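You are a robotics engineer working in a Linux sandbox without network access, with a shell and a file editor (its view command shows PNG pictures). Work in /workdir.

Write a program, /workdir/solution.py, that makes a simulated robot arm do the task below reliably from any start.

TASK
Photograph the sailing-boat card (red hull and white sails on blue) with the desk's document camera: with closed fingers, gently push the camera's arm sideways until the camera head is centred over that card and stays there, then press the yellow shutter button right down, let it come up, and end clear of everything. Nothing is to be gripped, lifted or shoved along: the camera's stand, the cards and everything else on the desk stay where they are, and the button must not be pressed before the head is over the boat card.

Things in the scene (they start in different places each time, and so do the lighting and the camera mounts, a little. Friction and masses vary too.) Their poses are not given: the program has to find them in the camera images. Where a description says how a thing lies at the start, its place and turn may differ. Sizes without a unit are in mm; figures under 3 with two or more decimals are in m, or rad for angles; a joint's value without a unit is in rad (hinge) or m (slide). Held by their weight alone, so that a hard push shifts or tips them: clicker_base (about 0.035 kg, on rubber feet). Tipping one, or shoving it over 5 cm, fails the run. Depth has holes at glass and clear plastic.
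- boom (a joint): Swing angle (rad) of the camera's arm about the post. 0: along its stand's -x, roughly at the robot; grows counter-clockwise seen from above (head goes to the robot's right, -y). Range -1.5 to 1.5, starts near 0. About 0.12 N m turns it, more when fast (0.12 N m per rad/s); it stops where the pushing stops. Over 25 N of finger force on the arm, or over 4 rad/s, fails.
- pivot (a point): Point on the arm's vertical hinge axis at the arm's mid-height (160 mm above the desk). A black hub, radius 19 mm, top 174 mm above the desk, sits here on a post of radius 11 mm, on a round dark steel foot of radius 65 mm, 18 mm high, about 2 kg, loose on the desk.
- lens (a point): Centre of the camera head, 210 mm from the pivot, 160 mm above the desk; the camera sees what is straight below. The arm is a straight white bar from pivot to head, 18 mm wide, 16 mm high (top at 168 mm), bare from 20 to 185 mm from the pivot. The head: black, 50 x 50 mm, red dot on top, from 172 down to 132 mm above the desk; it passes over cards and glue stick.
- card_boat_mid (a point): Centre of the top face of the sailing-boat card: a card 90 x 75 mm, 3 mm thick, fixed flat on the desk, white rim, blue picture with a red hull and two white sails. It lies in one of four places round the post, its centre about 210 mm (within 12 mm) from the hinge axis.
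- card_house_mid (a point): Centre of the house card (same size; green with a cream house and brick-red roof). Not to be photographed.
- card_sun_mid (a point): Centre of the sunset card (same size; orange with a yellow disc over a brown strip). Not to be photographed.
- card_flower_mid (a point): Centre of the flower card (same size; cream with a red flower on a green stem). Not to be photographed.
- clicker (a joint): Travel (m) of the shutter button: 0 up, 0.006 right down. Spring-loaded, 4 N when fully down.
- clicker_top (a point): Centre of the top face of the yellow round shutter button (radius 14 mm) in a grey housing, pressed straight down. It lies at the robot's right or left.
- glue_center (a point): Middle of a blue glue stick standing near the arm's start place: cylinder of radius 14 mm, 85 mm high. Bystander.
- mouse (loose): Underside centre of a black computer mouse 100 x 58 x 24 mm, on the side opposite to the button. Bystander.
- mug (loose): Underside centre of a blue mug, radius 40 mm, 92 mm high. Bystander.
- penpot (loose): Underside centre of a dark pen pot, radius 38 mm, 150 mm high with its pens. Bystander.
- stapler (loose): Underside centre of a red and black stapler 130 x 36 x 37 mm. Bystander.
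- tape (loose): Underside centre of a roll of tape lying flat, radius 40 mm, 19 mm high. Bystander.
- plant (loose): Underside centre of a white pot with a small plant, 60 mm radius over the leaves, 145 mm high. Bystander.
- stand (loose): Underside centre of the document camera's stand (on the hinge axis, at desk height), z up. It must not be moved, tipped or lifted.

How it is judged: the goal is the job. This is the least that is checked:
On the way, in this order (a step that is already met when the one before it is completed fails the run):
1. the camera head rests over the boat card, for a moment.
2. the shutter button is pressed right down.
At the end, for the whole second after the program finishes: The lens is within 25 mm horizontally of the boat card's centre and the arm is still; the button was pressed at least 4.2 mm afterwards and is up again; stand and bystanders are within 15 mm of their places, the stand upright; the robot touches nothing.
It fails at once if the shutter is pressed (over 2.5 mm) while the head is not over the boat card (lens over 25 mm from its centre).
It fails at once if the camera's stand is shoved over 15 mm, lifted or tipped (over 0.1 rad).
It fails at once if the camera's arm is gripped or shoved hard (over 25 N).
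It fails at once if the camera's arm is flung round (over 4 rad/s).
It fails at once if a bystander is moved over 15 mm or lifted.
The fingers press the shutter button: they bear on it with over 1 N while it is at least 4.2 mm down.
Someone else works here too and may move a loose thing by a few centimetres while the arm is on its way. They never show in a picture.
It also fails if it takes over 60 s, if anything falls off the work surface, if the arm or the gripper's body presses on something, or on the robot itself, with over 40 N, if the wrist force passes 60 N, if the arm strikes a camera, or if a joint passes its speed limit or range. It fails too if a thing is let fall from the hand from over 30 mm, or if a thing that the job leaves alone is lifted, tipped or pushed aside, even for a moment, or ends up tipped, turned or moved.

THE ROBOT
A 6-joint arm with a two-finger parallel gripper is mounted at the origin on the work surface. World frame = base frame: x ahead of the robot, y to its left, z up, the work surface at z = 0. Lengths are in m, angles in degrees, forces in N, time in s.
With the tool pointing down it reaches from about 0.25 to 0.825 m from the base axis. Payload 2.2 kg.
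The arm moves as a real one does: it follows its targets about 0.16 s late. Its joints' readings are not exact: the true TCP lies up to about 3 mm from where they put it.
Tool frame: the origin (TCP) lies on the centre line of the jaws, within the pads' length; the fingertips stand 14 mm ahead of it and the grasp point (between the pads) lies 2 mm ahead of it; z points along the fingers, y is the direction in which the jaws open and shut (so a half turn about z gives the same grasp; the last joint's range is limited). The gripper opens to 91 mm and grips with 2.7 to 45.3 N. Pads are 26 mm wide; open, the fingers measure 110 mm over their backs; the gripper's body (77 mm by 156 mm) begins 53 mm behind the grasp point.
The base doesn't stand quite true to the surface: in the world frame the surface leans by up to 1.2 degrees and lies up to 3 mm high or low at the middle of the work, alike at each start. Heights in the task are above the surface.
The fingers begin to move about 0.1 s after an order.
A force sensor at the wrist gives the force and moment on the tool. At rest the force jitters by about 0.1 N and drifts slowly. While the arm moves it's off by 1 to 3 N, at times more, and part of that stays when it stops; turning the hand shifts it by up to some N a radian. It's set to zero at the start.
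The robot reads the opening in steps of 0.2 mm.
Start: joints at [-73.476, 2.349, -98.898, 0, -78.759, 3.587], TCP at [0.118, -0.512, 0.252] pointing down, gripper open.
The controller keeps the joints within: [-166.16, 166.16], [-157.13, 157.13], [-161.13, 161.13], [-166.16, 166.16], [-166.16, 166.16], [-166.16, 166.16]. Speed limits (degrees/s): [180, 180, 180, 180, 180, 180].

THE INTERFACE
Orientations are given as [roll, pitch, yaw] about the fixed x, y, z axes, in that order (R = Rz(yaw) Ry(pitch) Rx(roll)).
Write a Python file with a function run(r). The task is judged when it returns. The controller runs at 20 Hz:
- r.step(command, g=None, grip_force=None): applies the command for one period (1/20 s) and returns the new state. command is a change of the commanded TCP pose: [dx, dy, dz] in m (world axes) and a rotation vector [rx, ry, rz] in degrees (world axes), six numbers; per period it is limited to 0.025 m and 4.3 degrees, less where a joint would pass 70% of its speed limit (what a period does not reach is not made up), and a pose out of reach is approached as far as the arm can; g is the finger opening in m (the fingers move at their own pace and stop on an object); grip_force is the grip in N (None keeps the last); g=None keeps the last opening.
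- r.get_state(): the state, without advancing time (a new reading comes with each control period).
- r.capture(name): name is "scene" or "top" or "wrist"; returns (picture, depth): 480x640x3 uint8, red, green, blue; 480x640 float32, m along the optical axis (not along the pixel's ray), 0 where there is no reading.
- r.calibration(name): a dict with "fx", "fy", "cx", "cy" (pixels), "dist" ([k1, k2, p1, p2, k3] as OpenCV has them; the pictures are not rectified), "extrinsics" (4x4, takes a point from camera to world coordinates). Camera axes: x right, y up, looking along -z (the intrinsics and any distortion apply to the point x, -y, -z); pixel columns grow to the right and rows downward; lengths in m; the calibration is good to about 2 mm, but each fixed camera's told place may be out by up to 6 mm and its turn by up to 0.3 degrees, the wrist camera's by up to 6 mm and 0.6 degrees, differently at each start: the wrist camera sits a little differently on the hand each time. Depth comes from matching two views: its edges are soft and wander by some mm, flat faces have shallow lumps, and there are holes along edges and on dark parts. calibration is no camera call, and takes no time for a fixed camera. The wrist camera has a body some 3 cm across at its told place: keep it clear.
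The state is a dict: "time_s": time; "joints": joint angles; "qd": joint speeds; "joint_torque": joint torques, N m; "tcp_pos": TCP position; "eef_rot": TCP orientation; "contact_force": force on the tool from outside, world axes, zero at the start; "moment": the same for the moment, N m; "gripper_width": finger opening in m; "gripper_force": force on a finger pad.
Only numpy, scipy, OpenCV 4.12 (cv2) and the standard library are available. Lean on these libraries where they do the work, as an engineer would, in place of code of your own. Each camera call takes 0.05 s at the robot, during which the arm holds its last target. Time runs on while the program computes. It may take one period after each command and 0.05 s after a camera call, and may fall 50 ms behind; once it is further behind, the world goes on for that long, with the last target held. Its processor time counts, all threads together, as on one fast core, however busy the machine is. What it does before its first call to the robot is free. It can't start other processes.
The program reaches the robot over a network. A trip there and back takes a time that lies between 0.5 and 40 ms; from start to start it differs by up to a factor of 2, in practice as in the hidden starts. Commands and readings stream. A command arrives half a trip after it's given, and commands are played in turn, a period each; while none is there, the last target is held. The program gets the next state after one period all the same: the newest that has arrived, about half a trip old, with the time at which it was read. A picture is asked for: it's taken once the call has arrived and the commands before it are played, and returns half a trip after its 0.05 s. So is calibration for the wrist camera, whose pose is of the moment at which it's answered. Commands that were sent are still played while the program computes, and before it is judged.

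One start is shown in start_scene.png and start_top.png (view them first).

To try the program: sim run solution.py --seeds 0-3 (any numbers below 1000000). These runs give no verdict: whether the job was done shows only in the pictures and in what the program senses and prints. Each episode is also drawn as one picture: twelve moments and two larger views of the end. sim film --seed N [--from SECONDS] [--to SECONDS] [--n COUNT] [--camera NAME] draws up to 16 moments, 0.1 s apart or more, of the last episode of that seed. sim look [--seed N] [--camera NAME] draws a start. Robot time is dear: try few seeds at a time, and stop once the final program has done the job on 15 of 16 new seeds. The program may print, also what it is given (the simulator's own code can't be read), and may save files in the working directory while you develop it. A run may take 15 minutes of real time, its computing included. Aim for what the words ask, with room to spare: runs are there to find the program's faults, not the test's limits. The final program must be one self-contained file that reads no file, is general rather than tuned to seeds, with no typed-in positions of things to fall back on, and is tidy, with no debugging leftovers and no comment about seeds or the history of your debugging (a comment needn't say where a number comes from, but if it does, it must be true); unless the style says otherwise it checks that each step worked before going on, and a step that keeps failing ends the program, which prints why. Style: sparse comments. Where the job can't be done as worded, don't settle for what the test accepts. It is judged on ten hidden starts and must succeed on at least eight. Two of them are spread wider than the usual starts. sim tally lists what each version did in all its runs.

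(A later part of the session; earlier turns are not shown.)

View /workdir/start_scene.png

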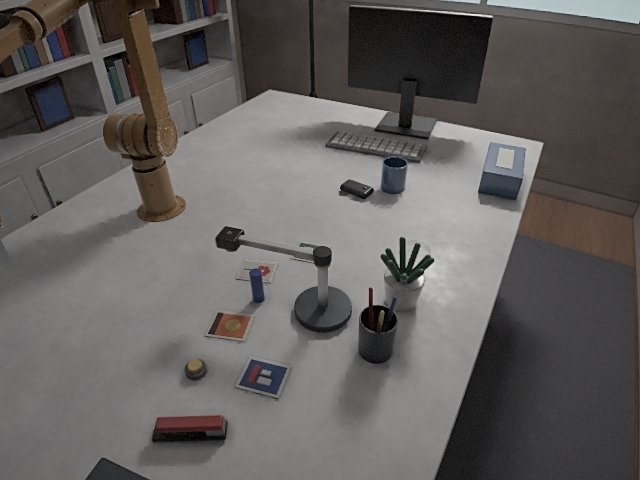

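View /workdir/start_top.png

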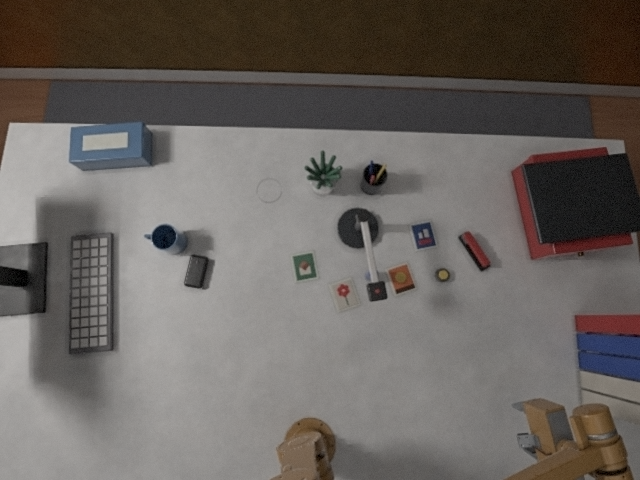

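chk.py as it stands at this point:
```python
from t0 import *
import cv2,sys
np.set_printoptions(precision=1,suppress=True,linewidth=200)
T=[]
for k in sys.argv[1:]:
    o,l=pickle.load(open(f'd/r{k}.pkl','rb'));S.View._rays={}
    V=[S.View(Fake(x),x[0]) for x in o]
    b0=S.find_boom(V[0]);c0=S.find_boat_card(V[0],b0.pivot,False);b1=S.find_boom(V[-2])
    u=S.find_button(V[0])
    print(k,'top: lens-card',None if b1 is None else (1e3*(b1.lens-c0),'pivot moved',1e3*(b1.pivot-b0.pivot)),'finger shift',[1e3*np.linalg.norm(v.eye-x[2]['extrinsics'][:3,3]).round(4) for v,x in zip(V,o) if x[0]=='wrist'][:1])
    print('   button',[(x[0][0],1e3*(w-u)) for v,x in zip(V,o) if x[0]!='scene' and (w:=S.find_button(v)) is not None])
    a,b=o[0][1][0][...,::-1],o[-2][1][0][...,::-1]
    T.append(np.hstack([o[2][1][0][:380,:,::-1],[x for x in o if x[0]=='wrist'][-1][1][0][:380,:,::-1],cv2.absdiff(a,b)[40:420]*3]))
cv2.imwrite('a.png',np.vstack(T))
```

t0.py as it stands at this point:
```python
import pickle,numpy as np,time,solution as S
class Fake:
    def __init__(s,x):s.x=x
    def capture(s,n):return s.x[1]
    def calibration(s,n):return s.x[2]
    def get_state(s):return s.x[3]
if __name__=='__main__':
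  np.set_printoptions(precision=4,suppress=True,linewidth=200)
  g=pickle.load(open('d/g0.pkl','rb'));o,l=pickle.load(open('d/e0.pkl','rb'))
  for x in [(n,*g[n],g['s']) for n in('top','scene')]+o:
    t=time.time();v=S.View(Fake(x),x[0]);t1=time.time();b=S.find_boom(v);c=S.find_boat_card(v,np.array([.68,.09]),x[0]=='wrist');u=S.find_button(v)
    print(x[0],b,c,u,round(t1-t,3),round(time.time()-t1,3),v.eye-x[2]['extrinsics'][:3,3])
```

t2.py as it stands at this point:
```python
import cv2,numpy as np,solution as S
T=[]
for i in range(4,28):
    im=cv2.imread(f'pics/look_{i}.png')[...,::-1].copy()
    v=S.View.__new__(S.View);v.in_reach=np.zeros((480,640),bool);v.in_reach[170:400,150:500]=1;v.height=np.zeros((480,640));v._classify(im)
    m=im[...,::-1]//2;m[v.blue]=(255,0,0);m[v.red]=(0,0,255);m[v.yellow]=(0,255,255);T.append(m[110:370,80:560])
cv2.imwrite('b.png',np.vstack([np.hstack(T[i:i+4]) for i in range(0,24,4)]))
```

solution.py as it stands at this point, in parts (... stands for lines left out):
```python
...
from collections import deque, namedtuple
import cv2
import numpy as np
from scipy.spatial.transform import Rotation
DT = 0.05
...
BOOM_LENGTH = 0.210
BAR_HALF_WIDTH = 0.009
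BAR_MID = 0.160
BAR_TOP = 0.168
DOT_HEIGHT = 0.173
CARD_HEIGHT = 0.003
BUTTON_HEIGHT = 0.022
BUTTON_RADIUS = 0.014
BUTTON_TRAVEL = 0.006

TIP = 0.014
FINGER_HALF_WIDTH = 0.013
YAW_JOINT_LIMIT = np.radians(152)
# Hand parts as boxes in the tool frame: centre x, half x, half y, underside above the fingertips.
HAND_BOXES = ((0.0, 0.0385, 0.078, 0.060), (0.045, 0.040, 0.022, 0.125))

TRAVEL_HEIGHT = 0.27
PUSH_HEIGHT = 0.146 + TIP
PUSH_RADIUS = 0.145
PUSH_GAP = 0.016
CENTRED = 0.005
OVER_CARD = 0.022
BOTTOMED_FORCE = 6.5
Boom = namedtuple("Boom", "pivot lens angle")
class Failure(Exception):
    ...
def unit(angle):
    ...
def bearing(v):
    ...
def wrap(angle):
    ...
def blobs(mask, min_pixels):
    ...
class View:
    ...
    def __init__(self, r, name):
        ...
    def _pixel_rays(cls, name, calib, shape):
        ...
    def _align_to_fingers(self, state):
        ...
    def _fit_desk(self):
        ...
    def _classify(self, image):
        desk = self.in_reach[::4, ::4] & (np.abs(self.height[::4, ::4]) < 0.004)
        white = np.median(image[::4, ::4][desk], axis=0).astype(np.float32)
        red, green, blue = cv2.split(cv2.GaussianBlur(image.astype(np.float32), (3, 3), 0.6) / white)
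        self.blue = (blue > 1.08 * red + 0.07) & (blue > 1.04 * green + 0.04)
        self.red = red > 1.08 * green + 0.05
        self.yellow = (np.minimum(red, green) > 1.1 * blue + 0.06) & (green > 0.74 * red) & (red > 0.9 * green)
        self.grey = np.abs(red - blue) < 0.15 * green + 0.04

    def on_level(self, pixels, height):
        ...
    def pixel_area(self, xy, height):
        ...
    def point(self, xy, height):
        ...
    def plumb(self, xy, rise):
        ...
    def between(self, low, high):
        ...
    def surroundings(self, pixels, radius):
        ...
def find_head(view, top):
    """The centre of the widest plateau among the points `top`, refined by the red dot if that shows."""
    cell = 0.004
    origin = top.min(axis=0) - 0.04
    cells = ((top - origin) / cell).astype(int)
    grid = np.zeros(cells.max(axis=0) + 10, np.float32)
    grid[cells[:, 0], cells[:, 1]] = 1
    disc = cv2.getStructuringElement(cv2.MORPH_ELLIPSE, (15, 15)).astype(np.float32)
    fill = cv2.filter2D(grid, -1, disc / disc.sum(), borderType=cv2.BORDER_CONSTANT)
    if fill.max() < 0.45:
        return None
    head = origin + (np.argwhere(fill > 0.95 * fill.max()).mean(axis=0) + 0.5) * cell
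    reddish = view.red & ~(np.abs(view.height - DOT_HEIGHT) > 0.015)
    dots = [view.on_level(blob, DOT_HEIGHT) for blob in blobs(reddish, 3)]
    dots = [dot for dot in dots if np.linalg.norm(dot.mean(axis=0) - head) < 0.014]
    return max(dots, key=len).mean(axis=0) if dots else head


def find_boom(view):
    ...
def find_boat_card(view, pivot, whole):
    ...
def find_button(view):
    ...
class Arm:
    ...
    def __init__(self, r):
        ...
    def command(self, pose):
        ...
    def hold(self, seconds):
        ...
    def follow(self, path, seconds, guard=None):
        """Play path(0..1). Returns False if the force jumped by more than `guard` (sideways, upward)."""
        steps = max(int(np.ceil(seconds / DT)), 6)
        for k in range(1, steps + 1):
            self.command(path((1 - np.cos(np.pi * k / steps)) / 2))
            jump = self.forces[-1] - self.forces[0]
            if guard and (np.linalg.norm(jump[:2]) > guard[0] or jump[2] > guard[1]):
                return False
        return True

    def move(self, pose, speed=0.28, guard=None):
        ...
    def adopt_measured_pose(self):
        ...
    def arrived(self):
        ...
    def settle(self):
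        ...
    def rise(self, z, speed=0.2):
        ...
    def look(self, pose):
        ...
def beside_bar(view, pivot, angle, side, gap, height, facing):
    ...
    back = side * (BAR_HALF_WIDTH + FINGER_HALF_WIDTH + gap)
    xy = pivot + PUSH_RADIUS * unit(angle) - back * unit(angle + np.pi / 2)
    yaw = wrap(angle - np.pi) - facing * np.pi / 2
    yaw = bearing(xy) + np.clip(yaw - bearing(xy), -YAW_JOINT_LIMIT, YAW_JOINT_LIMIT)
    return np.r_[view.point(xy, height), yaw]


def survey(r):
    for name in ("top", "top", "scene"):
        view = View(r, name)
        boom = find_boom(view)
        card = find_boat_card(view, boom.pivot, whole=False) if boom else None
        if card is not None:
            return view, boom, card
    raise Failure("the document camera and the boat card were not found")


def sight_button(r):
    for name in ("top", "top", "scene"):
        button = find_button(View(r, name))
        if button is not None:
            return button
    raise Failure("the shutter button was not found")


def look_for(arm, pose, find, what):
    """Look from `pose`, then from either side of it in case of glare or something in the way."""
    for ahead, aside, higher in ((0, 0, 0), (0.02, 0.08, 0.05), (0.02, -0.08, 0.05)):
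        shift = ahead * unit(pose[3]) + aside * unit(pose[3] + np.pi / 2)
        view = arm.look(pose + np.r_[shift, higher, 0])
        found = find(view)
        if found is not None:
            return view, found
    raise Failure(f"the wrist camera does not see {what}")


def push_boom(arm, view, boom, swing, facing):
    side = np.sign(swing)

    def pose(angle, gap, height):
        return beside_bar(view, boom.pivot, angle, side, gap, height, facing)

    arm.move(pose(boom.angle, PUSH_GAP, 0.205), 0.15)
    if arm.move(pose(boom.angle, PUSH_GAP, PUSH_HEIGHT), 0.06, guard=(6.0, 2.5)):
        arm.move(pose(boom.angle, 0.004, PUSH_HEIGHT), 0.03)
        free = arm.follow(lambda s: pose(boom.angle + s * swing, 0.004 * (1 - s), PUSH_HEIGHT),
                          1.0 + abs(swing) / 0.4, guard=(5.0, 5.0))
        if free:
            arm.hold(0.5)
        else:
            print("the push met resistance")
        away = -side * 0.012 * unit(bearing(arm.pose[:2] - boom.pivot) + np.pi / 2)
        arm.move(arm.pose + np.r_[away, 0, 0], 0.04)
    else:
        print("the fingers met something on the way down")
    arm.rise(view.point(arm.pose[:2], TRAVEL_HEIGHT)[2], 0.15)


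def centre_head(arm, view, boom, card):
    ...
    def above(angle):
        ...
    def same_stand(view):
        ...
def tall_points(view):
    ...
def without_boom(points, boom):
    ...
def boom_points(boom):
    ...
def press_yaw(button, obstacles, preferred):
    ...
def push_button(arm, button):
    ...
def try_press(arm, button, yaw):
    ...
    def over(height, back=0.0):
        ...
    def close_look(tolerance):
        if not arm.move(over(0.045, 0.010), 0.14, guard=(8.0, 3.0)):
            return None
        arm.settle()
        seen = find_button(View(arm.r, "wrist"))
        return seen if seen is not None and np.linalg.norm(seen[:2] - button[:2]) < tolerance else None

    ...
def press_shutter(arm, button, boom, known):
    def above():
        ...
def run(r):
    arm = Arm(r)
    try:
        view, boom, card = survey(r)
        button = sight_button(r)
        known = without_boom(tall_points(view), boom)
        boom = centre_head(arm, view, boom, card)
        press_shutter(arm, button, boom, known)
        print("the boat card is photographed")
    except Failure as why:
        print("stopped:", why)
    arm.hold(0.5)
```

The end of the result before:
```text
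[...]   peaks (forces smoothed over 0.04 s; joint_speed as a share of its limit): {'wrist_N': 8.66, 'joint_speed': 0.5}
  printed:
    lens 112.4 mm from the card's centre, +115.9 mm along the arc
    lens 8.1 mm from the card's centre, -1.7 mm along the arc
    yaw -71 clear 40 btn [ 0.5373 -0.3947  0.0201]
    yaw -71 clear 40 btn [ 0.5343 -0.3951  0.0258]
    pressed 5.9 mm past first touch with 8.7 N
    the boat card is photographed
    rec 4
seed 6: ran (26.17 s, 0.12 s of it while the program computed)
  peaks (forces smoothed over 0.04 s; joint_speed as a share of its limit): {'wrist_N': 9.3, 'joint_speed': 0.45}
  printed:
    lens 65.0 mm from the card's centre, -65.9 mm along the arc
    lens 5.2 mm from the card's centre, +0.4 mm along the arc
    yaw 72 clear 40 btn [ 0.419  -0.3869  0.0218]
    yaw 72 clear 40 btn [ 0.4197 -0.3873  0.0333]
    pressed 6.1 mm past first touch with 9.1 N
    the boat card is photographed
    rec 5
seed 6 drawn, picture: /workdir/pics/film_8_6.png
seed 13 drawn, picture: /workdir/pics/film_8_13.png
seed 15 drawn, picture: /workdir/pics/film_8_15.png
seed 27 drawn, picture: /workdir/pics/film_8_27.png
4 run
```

```bash
cd /workdir; python3 chk.py 7 6 4 5; python3 - <<'E'
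import pickle,numpy as np
o,l=pickle.load(open('d/r7.pkl','rb'))
for a,s in l:
    if 3.5<s['time_s']<7: print('%.2f'%s['time_s'],np.round(s['tcp_pos'],4),np.round(s['contact_force'],2))
E
```

View /workdir/a.png

```text
7 top: lens-card (array([-18.2,   6.7]), 'pivot moved', array([-0.8,  1.5])) finger shift [np.float64(3.6)]
   button [('t', array([0., 0., 0.])), ('t', array([-0.3, -0.6,  0.7])), ('t', array([-1.2,  0.9,  0.9])), ('w', array([-4.9, -6.1, 11.2])), ('w', array([-6.3, -7.1, 10.5])), ('w', array([-8.4, -6.5, 10.6])), ('t', array([-1.9, -1.7,  4.9]))]
6 top: lens-card (array([-11.9,  11.2]), 'pivot moved', array([-0.1,  0.6])) finger shift [np.float64(4.8999999999999995)]
   button [('t', array([0., 0., 0.])), ('t', array([ 0. ,  0.4, -0.9])), ('w', array([ 1.2, -5.1,  7.9])), ('w', array([ 1.2, -5. ,  7.9])), ('t', array([-0.3, -1. ,  1.2])), ('w', array([ 1.7, -2.2,  5.3])), ('w', array([ 2.4, -4.8,  6.3])), ('w', array([ 0.5, -6. ,  6.3])), ('t', array([-2.7, -2.2, -2.3]))]
4 top: lens-card (array([-7.5, -3.3]), 'pivot moved', array([1.1, 1.3])) finger shift [np.float64(3.9)]
   button [('t', array([0., 0., 0.])), ('t', array([ 0.1, -2.6, -1.1])), ('t', array([ 0.4, -1.3, -1.2])), ('w', array([-2.9, -3. ,  4.7])), ('w', array([-2.4, -2.5,  4.4])), ('w', array([-3.9, -1.3,  4.5])), ('t', array([-2. ,  1.2,  0.2]))]
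5 top: lens-card (array([-19.6,   0.9]), 'pivot moved', array([-0.8, -0.2])) finger shift [np.float64(2.6)]
   button [('t', array([0., 0., 0.])), ('t', array([-0.7, -1.1,  2.5])), ('t', array([ 0.2, -0.5,  2.9])), ('w', array([-0. , -1.5, 14. ])), ('w', array([ 0.1, -1.5, 13.4])), ('w', array([-1.1, -0.1, 13.5])), ('t', array([-2.9,  0.4,  1.6]))]
3.55 [0.5158 0.212  0.2675] [ 1.93 -0.76  0.31]
3.60 [0.5162 0.2125 0.2676] [ 2.12 -1.   -0.  ]
3.65 [0.5164 0.2127 0.2676] [ 2.11 -1.14  0.13]
3.70 [0.5165 0.2128 0.2677] [ 1.81 -1.16 -0.17]
3.75 [0.5166 0.2129 0.2678] [ 1.71 -0.91  0.27]
3.80 [0.5167 0.2129 0.2678] [ 1.9  -1.1   0.18]
3.85 [0.5167 0.213  0.2679] [ 1.73 -0.99 -0.13]
3.90 [0.5168 0.213  0.2679] [ 1.86 -1.12 -0.03]
4.10 [0.5168 0.2131 0.2678] [ 1.9  -1.06 -0.04]
4.15 [0.5168 0.2131 0.2678] [ 1.92 -0.98 -0.16]
4.20 [0.5168 0.2131 0.2678] [ 1.5  -0.65 -0.22]
4.25 [0.5168 0.2129 0.2681] [ 1.62 -0.17 -0.78]
4.30 [0.5168 0.2108 0.2695] [ 2.36 -0.47 -0.05]
4.35 [0.5156 0.2063 0.2708] [ 1.86  0.02 -0.38]
4.40 [0.5131 0.1997 0.2718] [ 2.14 -1.1   0.24]
4.45 [0.5102 0.192  0.2727] [ 1.78 -2.14  0.68]
4.50 [0.5073 0.184  0.2738] [ 2.28 -1.11 -0.04]
4.55 [0.5045 0.1765 0.2748] [ 1.9 -2.1  0.9]
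4.60 [0.5022 0.1703 0.2757] [ 1.61 -1.9   0.66]
4.65 [0.5006 0.1657 0.2764] [ 1.95 -1.35 -0.12]
4.70 [0.4996 0.163  0.2768] [ 1.74 -1.24  0.01]
4.75 [0.499  0.1614 0.277 ] [ 1.64 -0.81  0.06]
4.80 [0.4984 0.1603 0.2767] [ 2.01 -0.69  0.19]
4.85 [0.4977 0.1594 0.2762] [ 2.07 -0.27  0.12]
4.90 [0.4971 0.1587 0.2756] [ 2.34 -0.76 -0.15]
4.95 [0.4966 0.158  0.2752] [ 2.12 -0.77 -0.06]
5.00 [0.4963 0.1575 0.275 ] [ 1.97 -0.58  0.16]
5.05 [0.496  0.157  0.2749] [ 2.06 -0.83  0.3 ]
5.21 [0.4956 0.1562 0.2747] [ 2.08 -0.46  0.31]
5.26 [0.4955 0.156  0.2746] [ 1.87 -0.42  0.38]
5.31 [0.495  0.1558 0.2739] [ 2.47 -0.29  0.77]
5.36 [0.4939 0.1553 0.2717] [ 1.74 -1.37  1.3 ]
5.41 [0.494  0.155  0.2673] [ 1.79 -0.87  0.5 ]
5.46 [0.4938 0.1545 0.2609] [1.82 0.42 0.64]
5.51 [0.4932 0.1537 0.2529] [ 2.15 -0.35  0.81]
5.56 [0.4923 0.1528 0.2436] [ 2.09 -0.61  0.46]
5.61 [0.4914 0.1519 0.2341] [1.72 0.12 0.46]
5.66 [0.4905 0.1511 0.2257] [ 0.85 -0.09 -1.4 ]
5.71 [0.4899 0.1505 0.2194] [ 2.18 -0.76 -1.07]
5.76 [0.4898 0.1503 0.2152] [ 2.63 -0.72 -1.01]
5.81 [0.4901 0.1503 0.2124] [ 1.93 -0.29  0.18]
5.86 [0.4906 0.1504 0.2101] [ 2.05 -0.27  0.44]
5.91 [0.4909 0.1505 0.2076] [ 1.23 -0.45  1.08]
5.96 [0.4911 0.1506 0.2044] [ 2.28 -0.36  0.82]
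6.01 [0.4911 0.1506 0.2006] [ 2.31 -0.26  0.76]
6.06 [0.4911 0.1506 0.1963] [ 2.53 -0.48  0.58]
6.11 [0.491  0.1506 0.1917] [ 2.55 -0.22  0.12]
6.16 [0.4909 0.1505 0.187 ] [ 2.98 -0.7   0.06]
6.21 [0.4908 0.1505 0.1823] [ 2.58 -0.3   1.23]
6.26 [0.4907 0.1505 0.178 ] [ 2.3  -0.53  0.14]
6.31 [0.4906 0.1504 0.1742] [ 2.41 -0.34 -0.21]
6.36 [0.4903 0.1503 0.172 ] [ 2.   -0.72 -0.58]
6.41 [0.4902 0.1503 0.1718] [ 2.54 -0.54  0.87]
6.46 [0.4901 0.1502 0.1717] [ 2.91 -0.48 -0.08]
6.51 [0.4883 0.1495 0.1729] [ 2.22 -0.94 -1.96]
6.56 [0.487  0.149  0.1778] [ 2.74 -0.86 -1.54]
6.61 [0.4874 0.1492 0.1863] [ 2.   -1.02 -1.13]
6.66 [0.4883 0.1495 0.1965] [ 2.45 -1.09 -1.17]
6.71 [0.4888 0.1498 0.2071] [ 1.46 -1.42 -0.49]
6.76 [0.4892 0.1499 0.2177] [ 2.15 -1.36 -0.55]
6.81 [0.4894 0.15   0.2282] [ 2.77 -0.99  0.87]
6.86 [0.4896 0.1501 0.2381] [ 1.66 -1.14 -0.52]
6.91 [0.4898 0.1501 0.2472] [ 1.5  -0.31  0.25]
6.96 [0.49   0.1502 0.255 ] [ 1.19 -0.51 -0.84]
```

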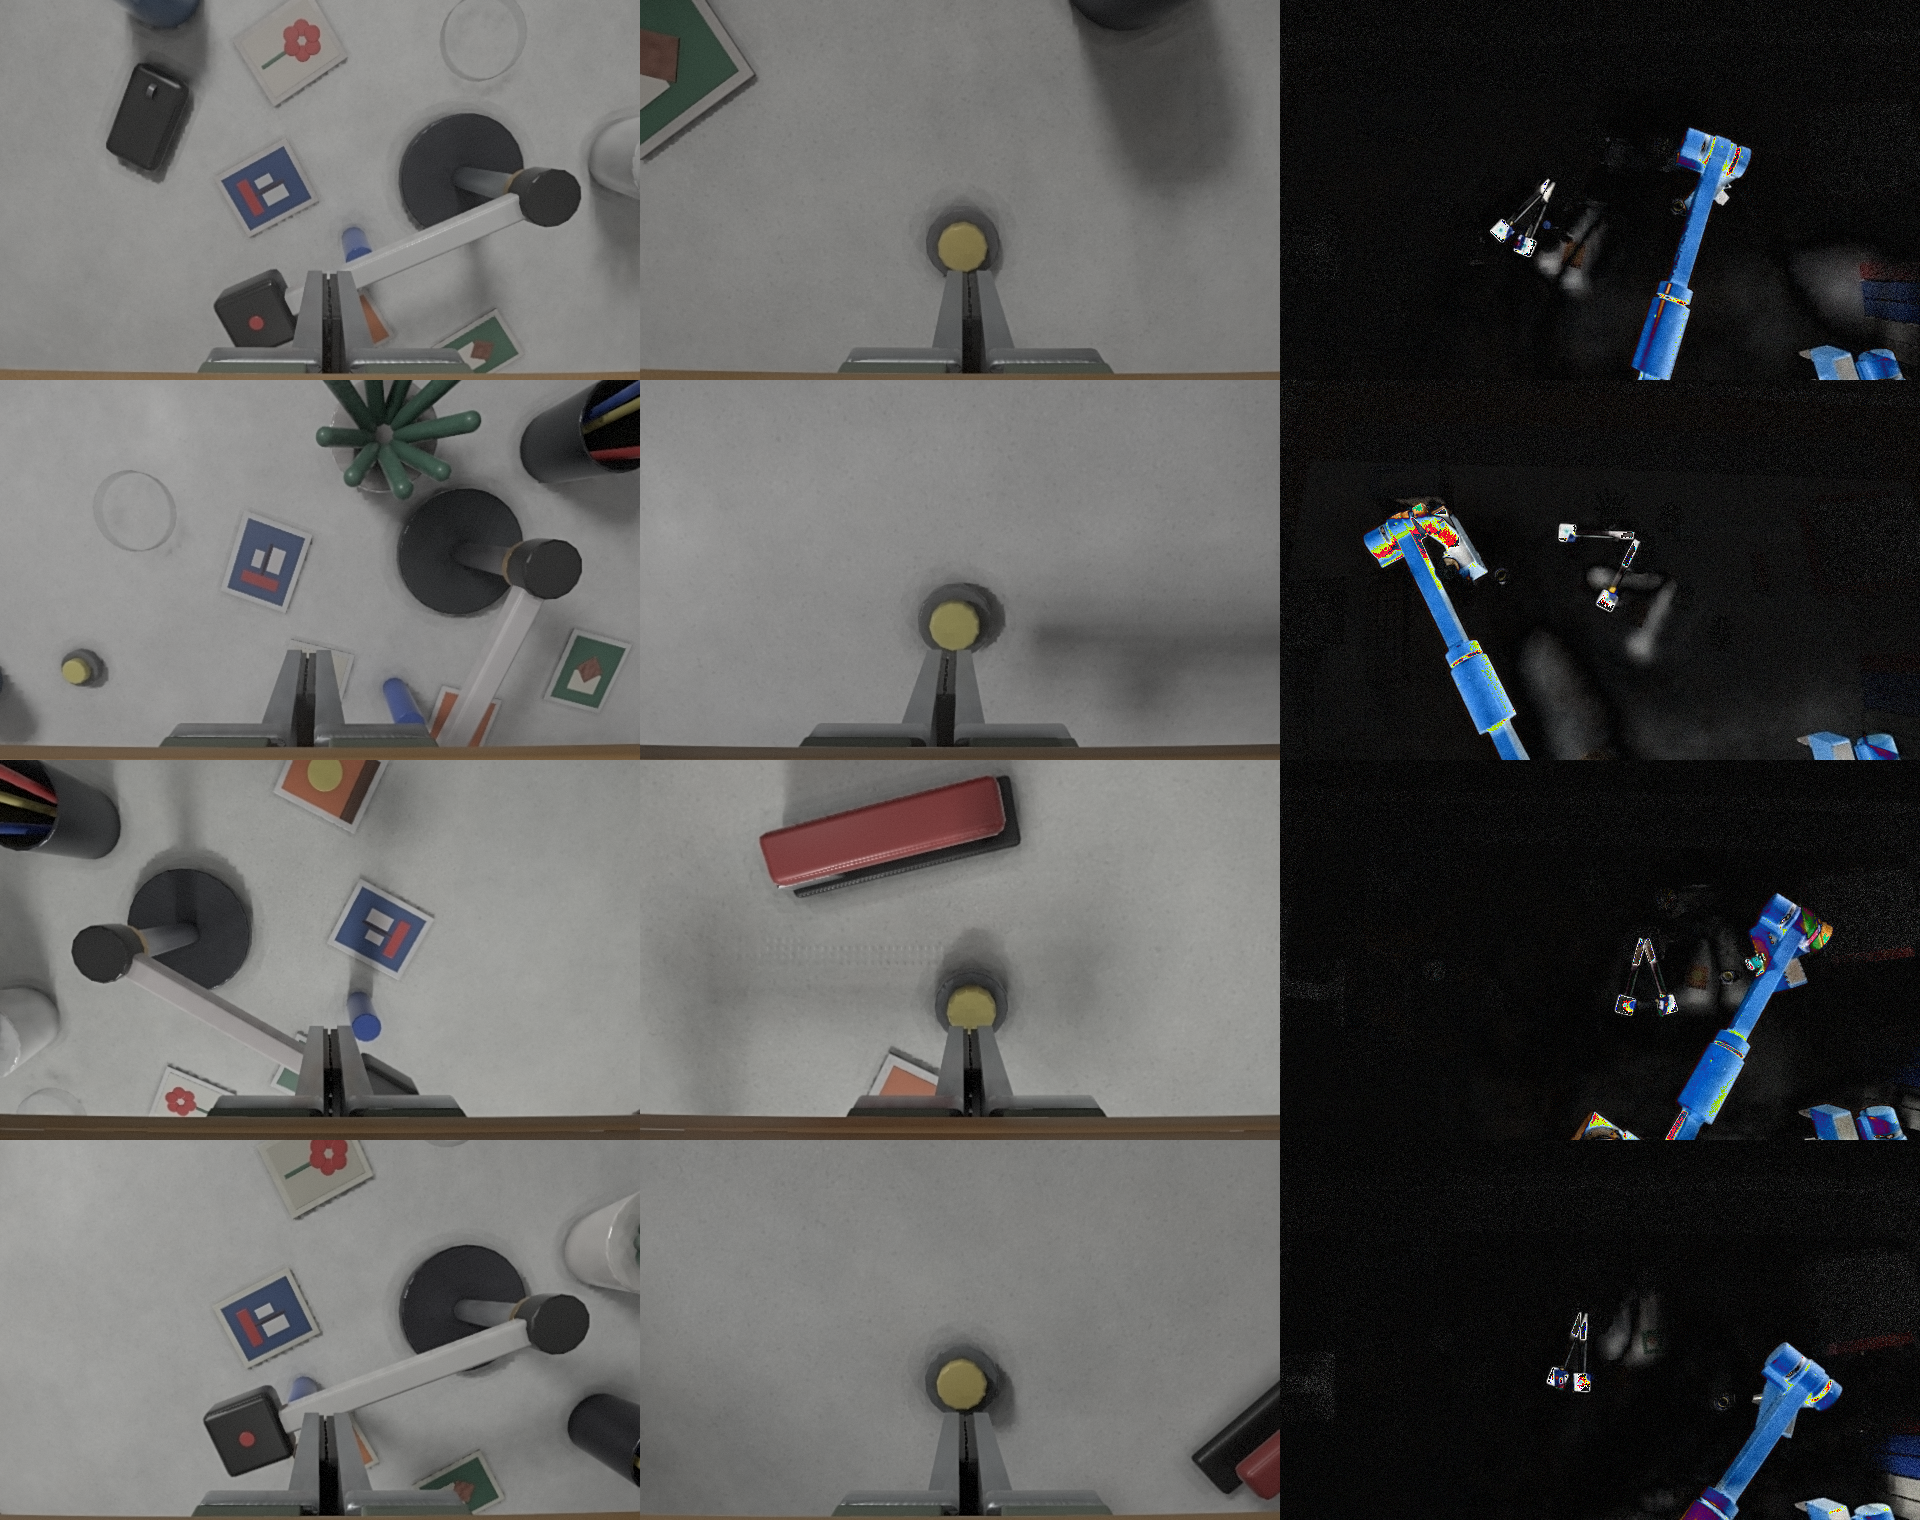

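```bash
cd /workdir; cat > chk2.py <<'E'
from t0 import *
import cv2,sys
np.set_printoptions(precision=1,suppress=True,linewidth=200)
def ortho(v,x,c,h,mask=None):
    g=(np.arange(300)-149.5)*.0005
    X,Y=np.meshgrid(-g,-g,indexing='ij');xy=np.stack([X+c[0],Y+c[1]],-1).reshape(-1,2)
    P=np.c_[xy,xy@v.plane[:2]+v.plane[2]+h];k=x[2];q=(P-v.eye)@k['extrinsics'][:3,:3]*[1,-1,-1]
    K=np.array([[k['fx'],0,k['cx']],[0,k['fy'],k['cy']],[0,0,1]])
    uv=cv2.projectPoints(q,np.zeros(3),np.zeros(3),K,k['dist'])[0].reshape(300,300,2).astype('f4')
    im=x[1][0][...,::-1].copy()
    if mask is not None: im[mask]=(255,0,0)
    m=cv2.remap(im,uv,None,cv2.INTER_LINEAR);cv2.drawMarker(m,(150,150),(0,255,0),0,16);return m
T=[]
for k in sys.argv[1:]:
    o,l=pickle.load(open(f'd/r{k}.pkl','rb'));S.View._rays={}
    V=[S.View(Fake(x),x[0]) for x in o]
    b0=S.find_boom(V[0]);b1=S.find_boom(V[-2]);b2=S.find_boom(V[-1])
    c0=S.find_boat_card(V[0],b0.pivot,False);cw=S.find_boat_card(V[2],b0.pivot,True)
    dn=lambda v,p:v.plumb(p,-.157)
    T.append(np.hstack([ortho(V[0],o[0],dn(V[0],c0),.003,V[0].blue),ortho(V[2],o[2],dn(V[2],cw),.003),ortho(V[2],o[2],dn(V[2],cw),.003,V[2].blue),ortho(V[0],o[0],dn(V[-2],b1.lens),.003),ortho(V[-1],o[-1],dn(V[-1],b2.lens),.003) if b2 else np.zeros((300,300,3),'u1')]))
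cv2.imwrite('a.png',np.vstack(T))
E
python3 chk2.py 7 6 4 5 3
```

View /workdir/a.png

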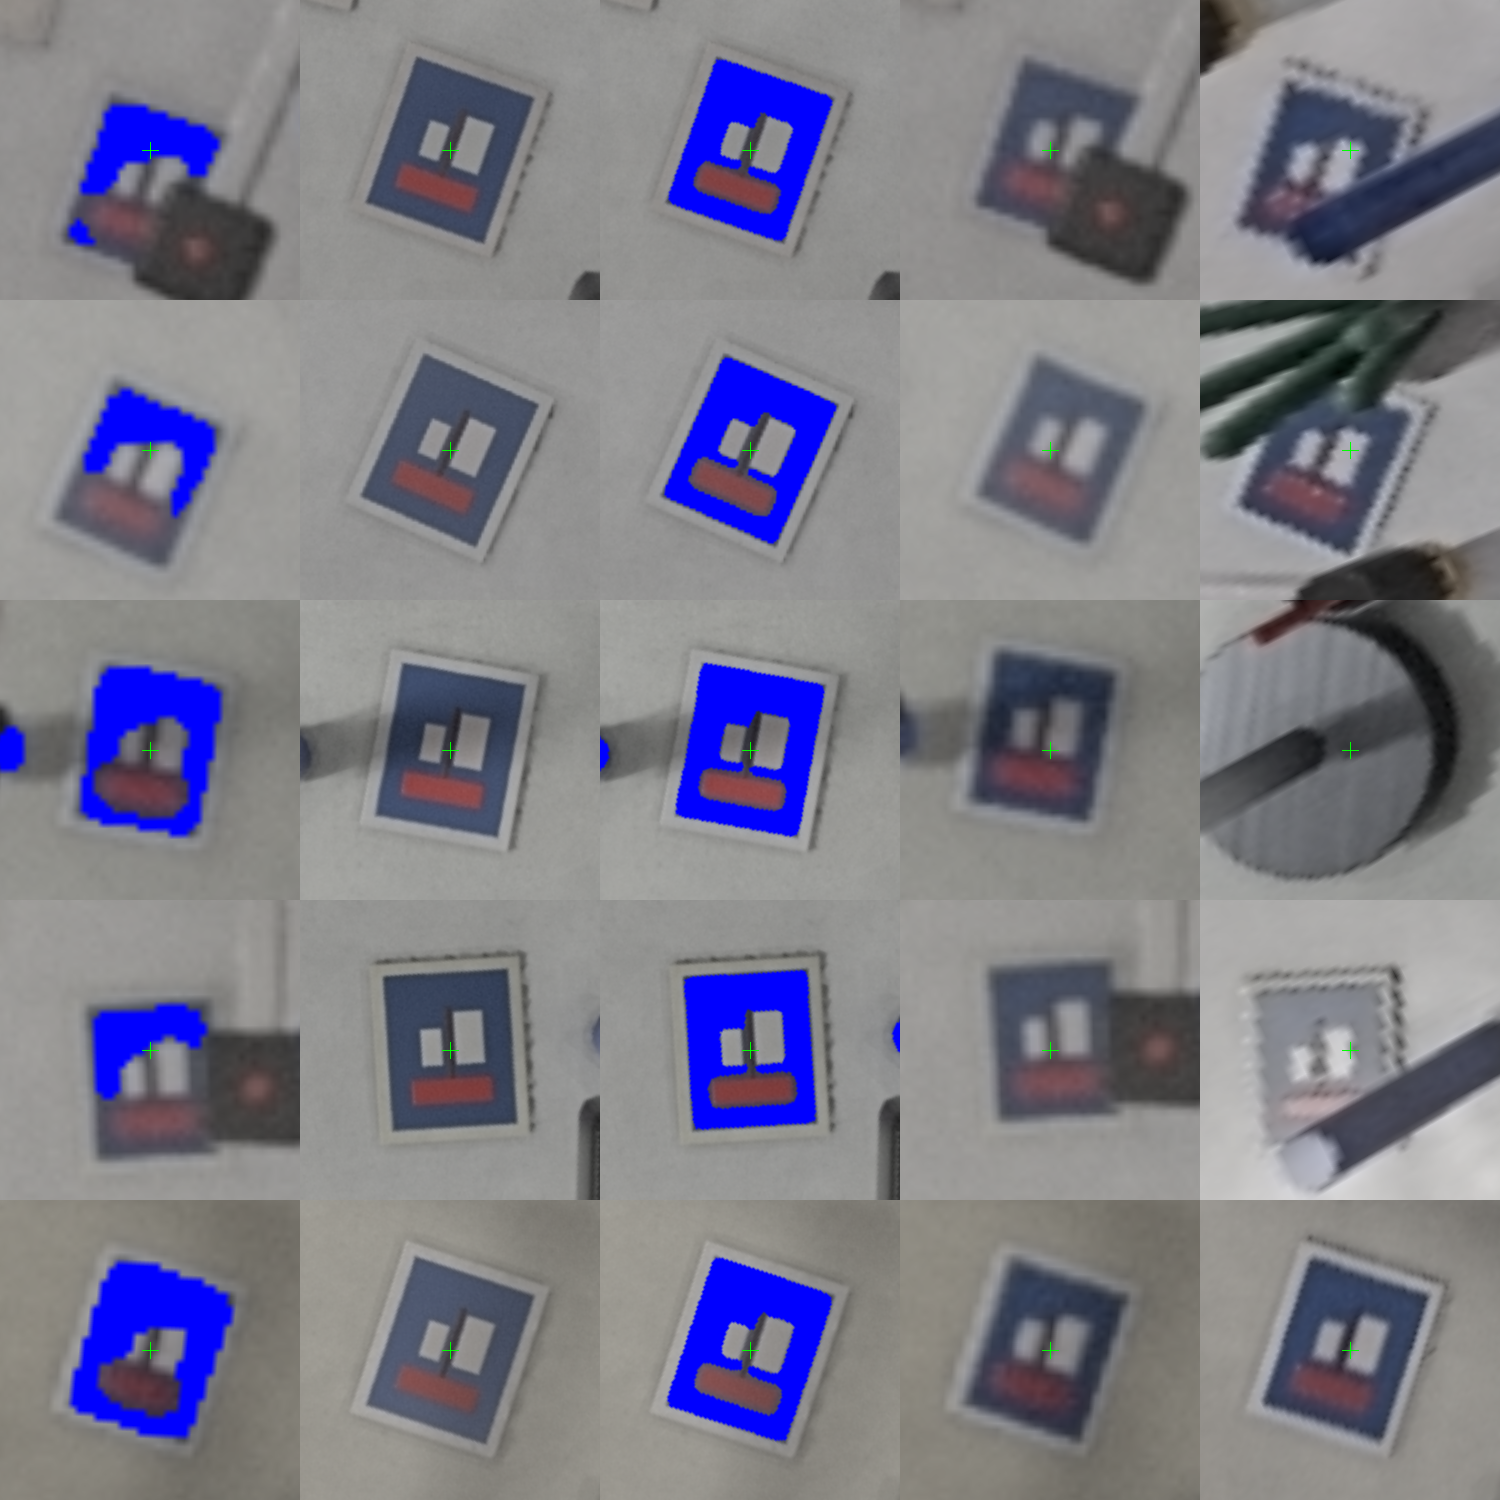

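```bash
cd /workdir; python3 - <<'E'
s=open('solution.py').read()
def between(a,b,new):
    global s
    i=s.index(a);j=s.index(b,i);s=s[:i]+new+s[j:]
def rep(a,b):
    global s
    assert a in s,a
    s=s.replace(a,b)
rep("(blue > 1.08 * red + 0.07) & (blue > 1.04 * green + 0.04)","(blue > red + 0.02) & (blue > 1.04 * green + 0.035)")
rep("self.forces[-1] - self.forces[0]","self.forces[-1] - np.median(self.forces, axis=0)")
rep("guard=(6.0, 2.5)","guard=(6.0, 3.0)")
rep("maxlen=12","maxlen=21")
rep("(0.045, 0.040, 0.022, 0.125))","(-0.008, 0.0465, 0.078, 0.110), (0.045, 0.040, 0.022, 0.125))")
rep("# Hand parts as boxes in the tool frame: centre x, half x, half y, underside above the fingertips.",
    "# Room the hand needs at the button (body, body drawn back to look, wrist camera), as boxes in the\n# tool frame: centre x, half x, half y, underside above the fingertips' lowest point.")
rep("over(0.045, 0.010)","over(0.045, 0.016)")
rep("    grid[cells[:, 0], cells[:, 1]] = 1\n","    grid[cells[:, 0], cells[:, 1]] = 1\n    grid = cv2.morphologyEx(grid, cv2.MORPH_CLOSE, np.ones((3, 3), np.uint8))\n")
between("def survey","def look_for",'''def sight(r, find, what):
    for name in ("top", "top", "scene"):
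        view = View(r, name)
        found = find(view)
        if found is not None:
            return view, found
    raise Failure(f"the fixed cameras do not see {what}")


''')
between("        view, boom, card = survey","        known =",'''        view, boom = sight(r, find_boom, "the camera's arm")
        if boom.lens[0] > boom.pivot[0]:  # the head starts on the robot's side, so that was the hub
            boom = Boom(boom.lens, boom.pivot, wrap(boom.angle + np.pi))
        _, card = sight(r, lambda v: find_boat_card(v, boom.pivot, whole=False), "the boat card")
        _, button = sight(r, find_button, "the shutter button")
''')
open('solution.py','w').write(s)
E
python3 t2.py; python3 chk.py 7 6 4 5 3 | grep top
cat > inj.txt <<'E'
_n={'c':0,'p':0,'b':0}
_fc,_pb,_tp=find_boat_card,push_boom,try_press
def find_boat_card(v,p,whole):
    _n['c']+=whole
    return None if whole and _n['c']==1 else _fc(v,p,whole)
def push_boom(a,v,b,s,f):
    _n['p']+=1
    _pb(a,v,b,s+(np.sign(s)*.08 if _n['p']==1 else 0),f)
def try_press(a,b,y):
    _n['b']+=1
    return _tp(a,b+([.015,.02,0] if _n['b']==1 else 0),y)
E
cat solution.py wrap.txt inj.txt > dev.py; sim run dev.py --seeds 7
```

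View /workdir/b.png

```text
7 top: lens-card (array([0.3, 2.7]), 'pivot moved', array([-0.8,  1.5])) finger shift [np.float64(3.6)]
6 top: lens-card (array([-0.3,  5.8]), 'pivot moved', array([-0.1,  0.6])) finger shift [np.float64(4.8999999999999995)]
4 top: lens-card (array([-6.8, -3.8]), 'pivot moved', array([1.1, 1.3])) finger shift [np.float64(3.9)]
5 top: lens-card (array([-4.7, -0.3]), 'pivot moved', array([-0.8, -0.2])) finger shift [np.float64(2.6)]
3 top: lens-card (array([-0.4, -2.9]), 'pivot moved', array([-0.6, -1.1])) finger shift [np.float64(3.3)]
seed 7: ran (40.58 s)
  peaks (forces smoothed over 0.04 s; joint_speed as a share of its limit): {'wrist_N': 8.86, 'joint_speed': 0.56}
  printed:
    lens 238.8 mm from the card's centre, -249.8 mm along the arc
    lens 17.1 mm from the card's centre, +15.9 mm along the arc
    lens 5.8 mm from the card's centre, -1.1 mm along the arc
    yaw 4 clear 40 btn [ 0.4327 -0.3721  0.0314]
    yaw 4 clear 40 btn [ 0.4302 -0.3801  0.029 ]
    the press was not confirmed
    yaw -86 clear 40 btn [ 0.4303 -0.3797  0.0288]
    pressed 6.1 mm past first touch with 8.9 N
    the boat card is photographed
    rec 8
seed 7 drawn, picture: /workdir/pics/film_9_7.png
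1 run
```

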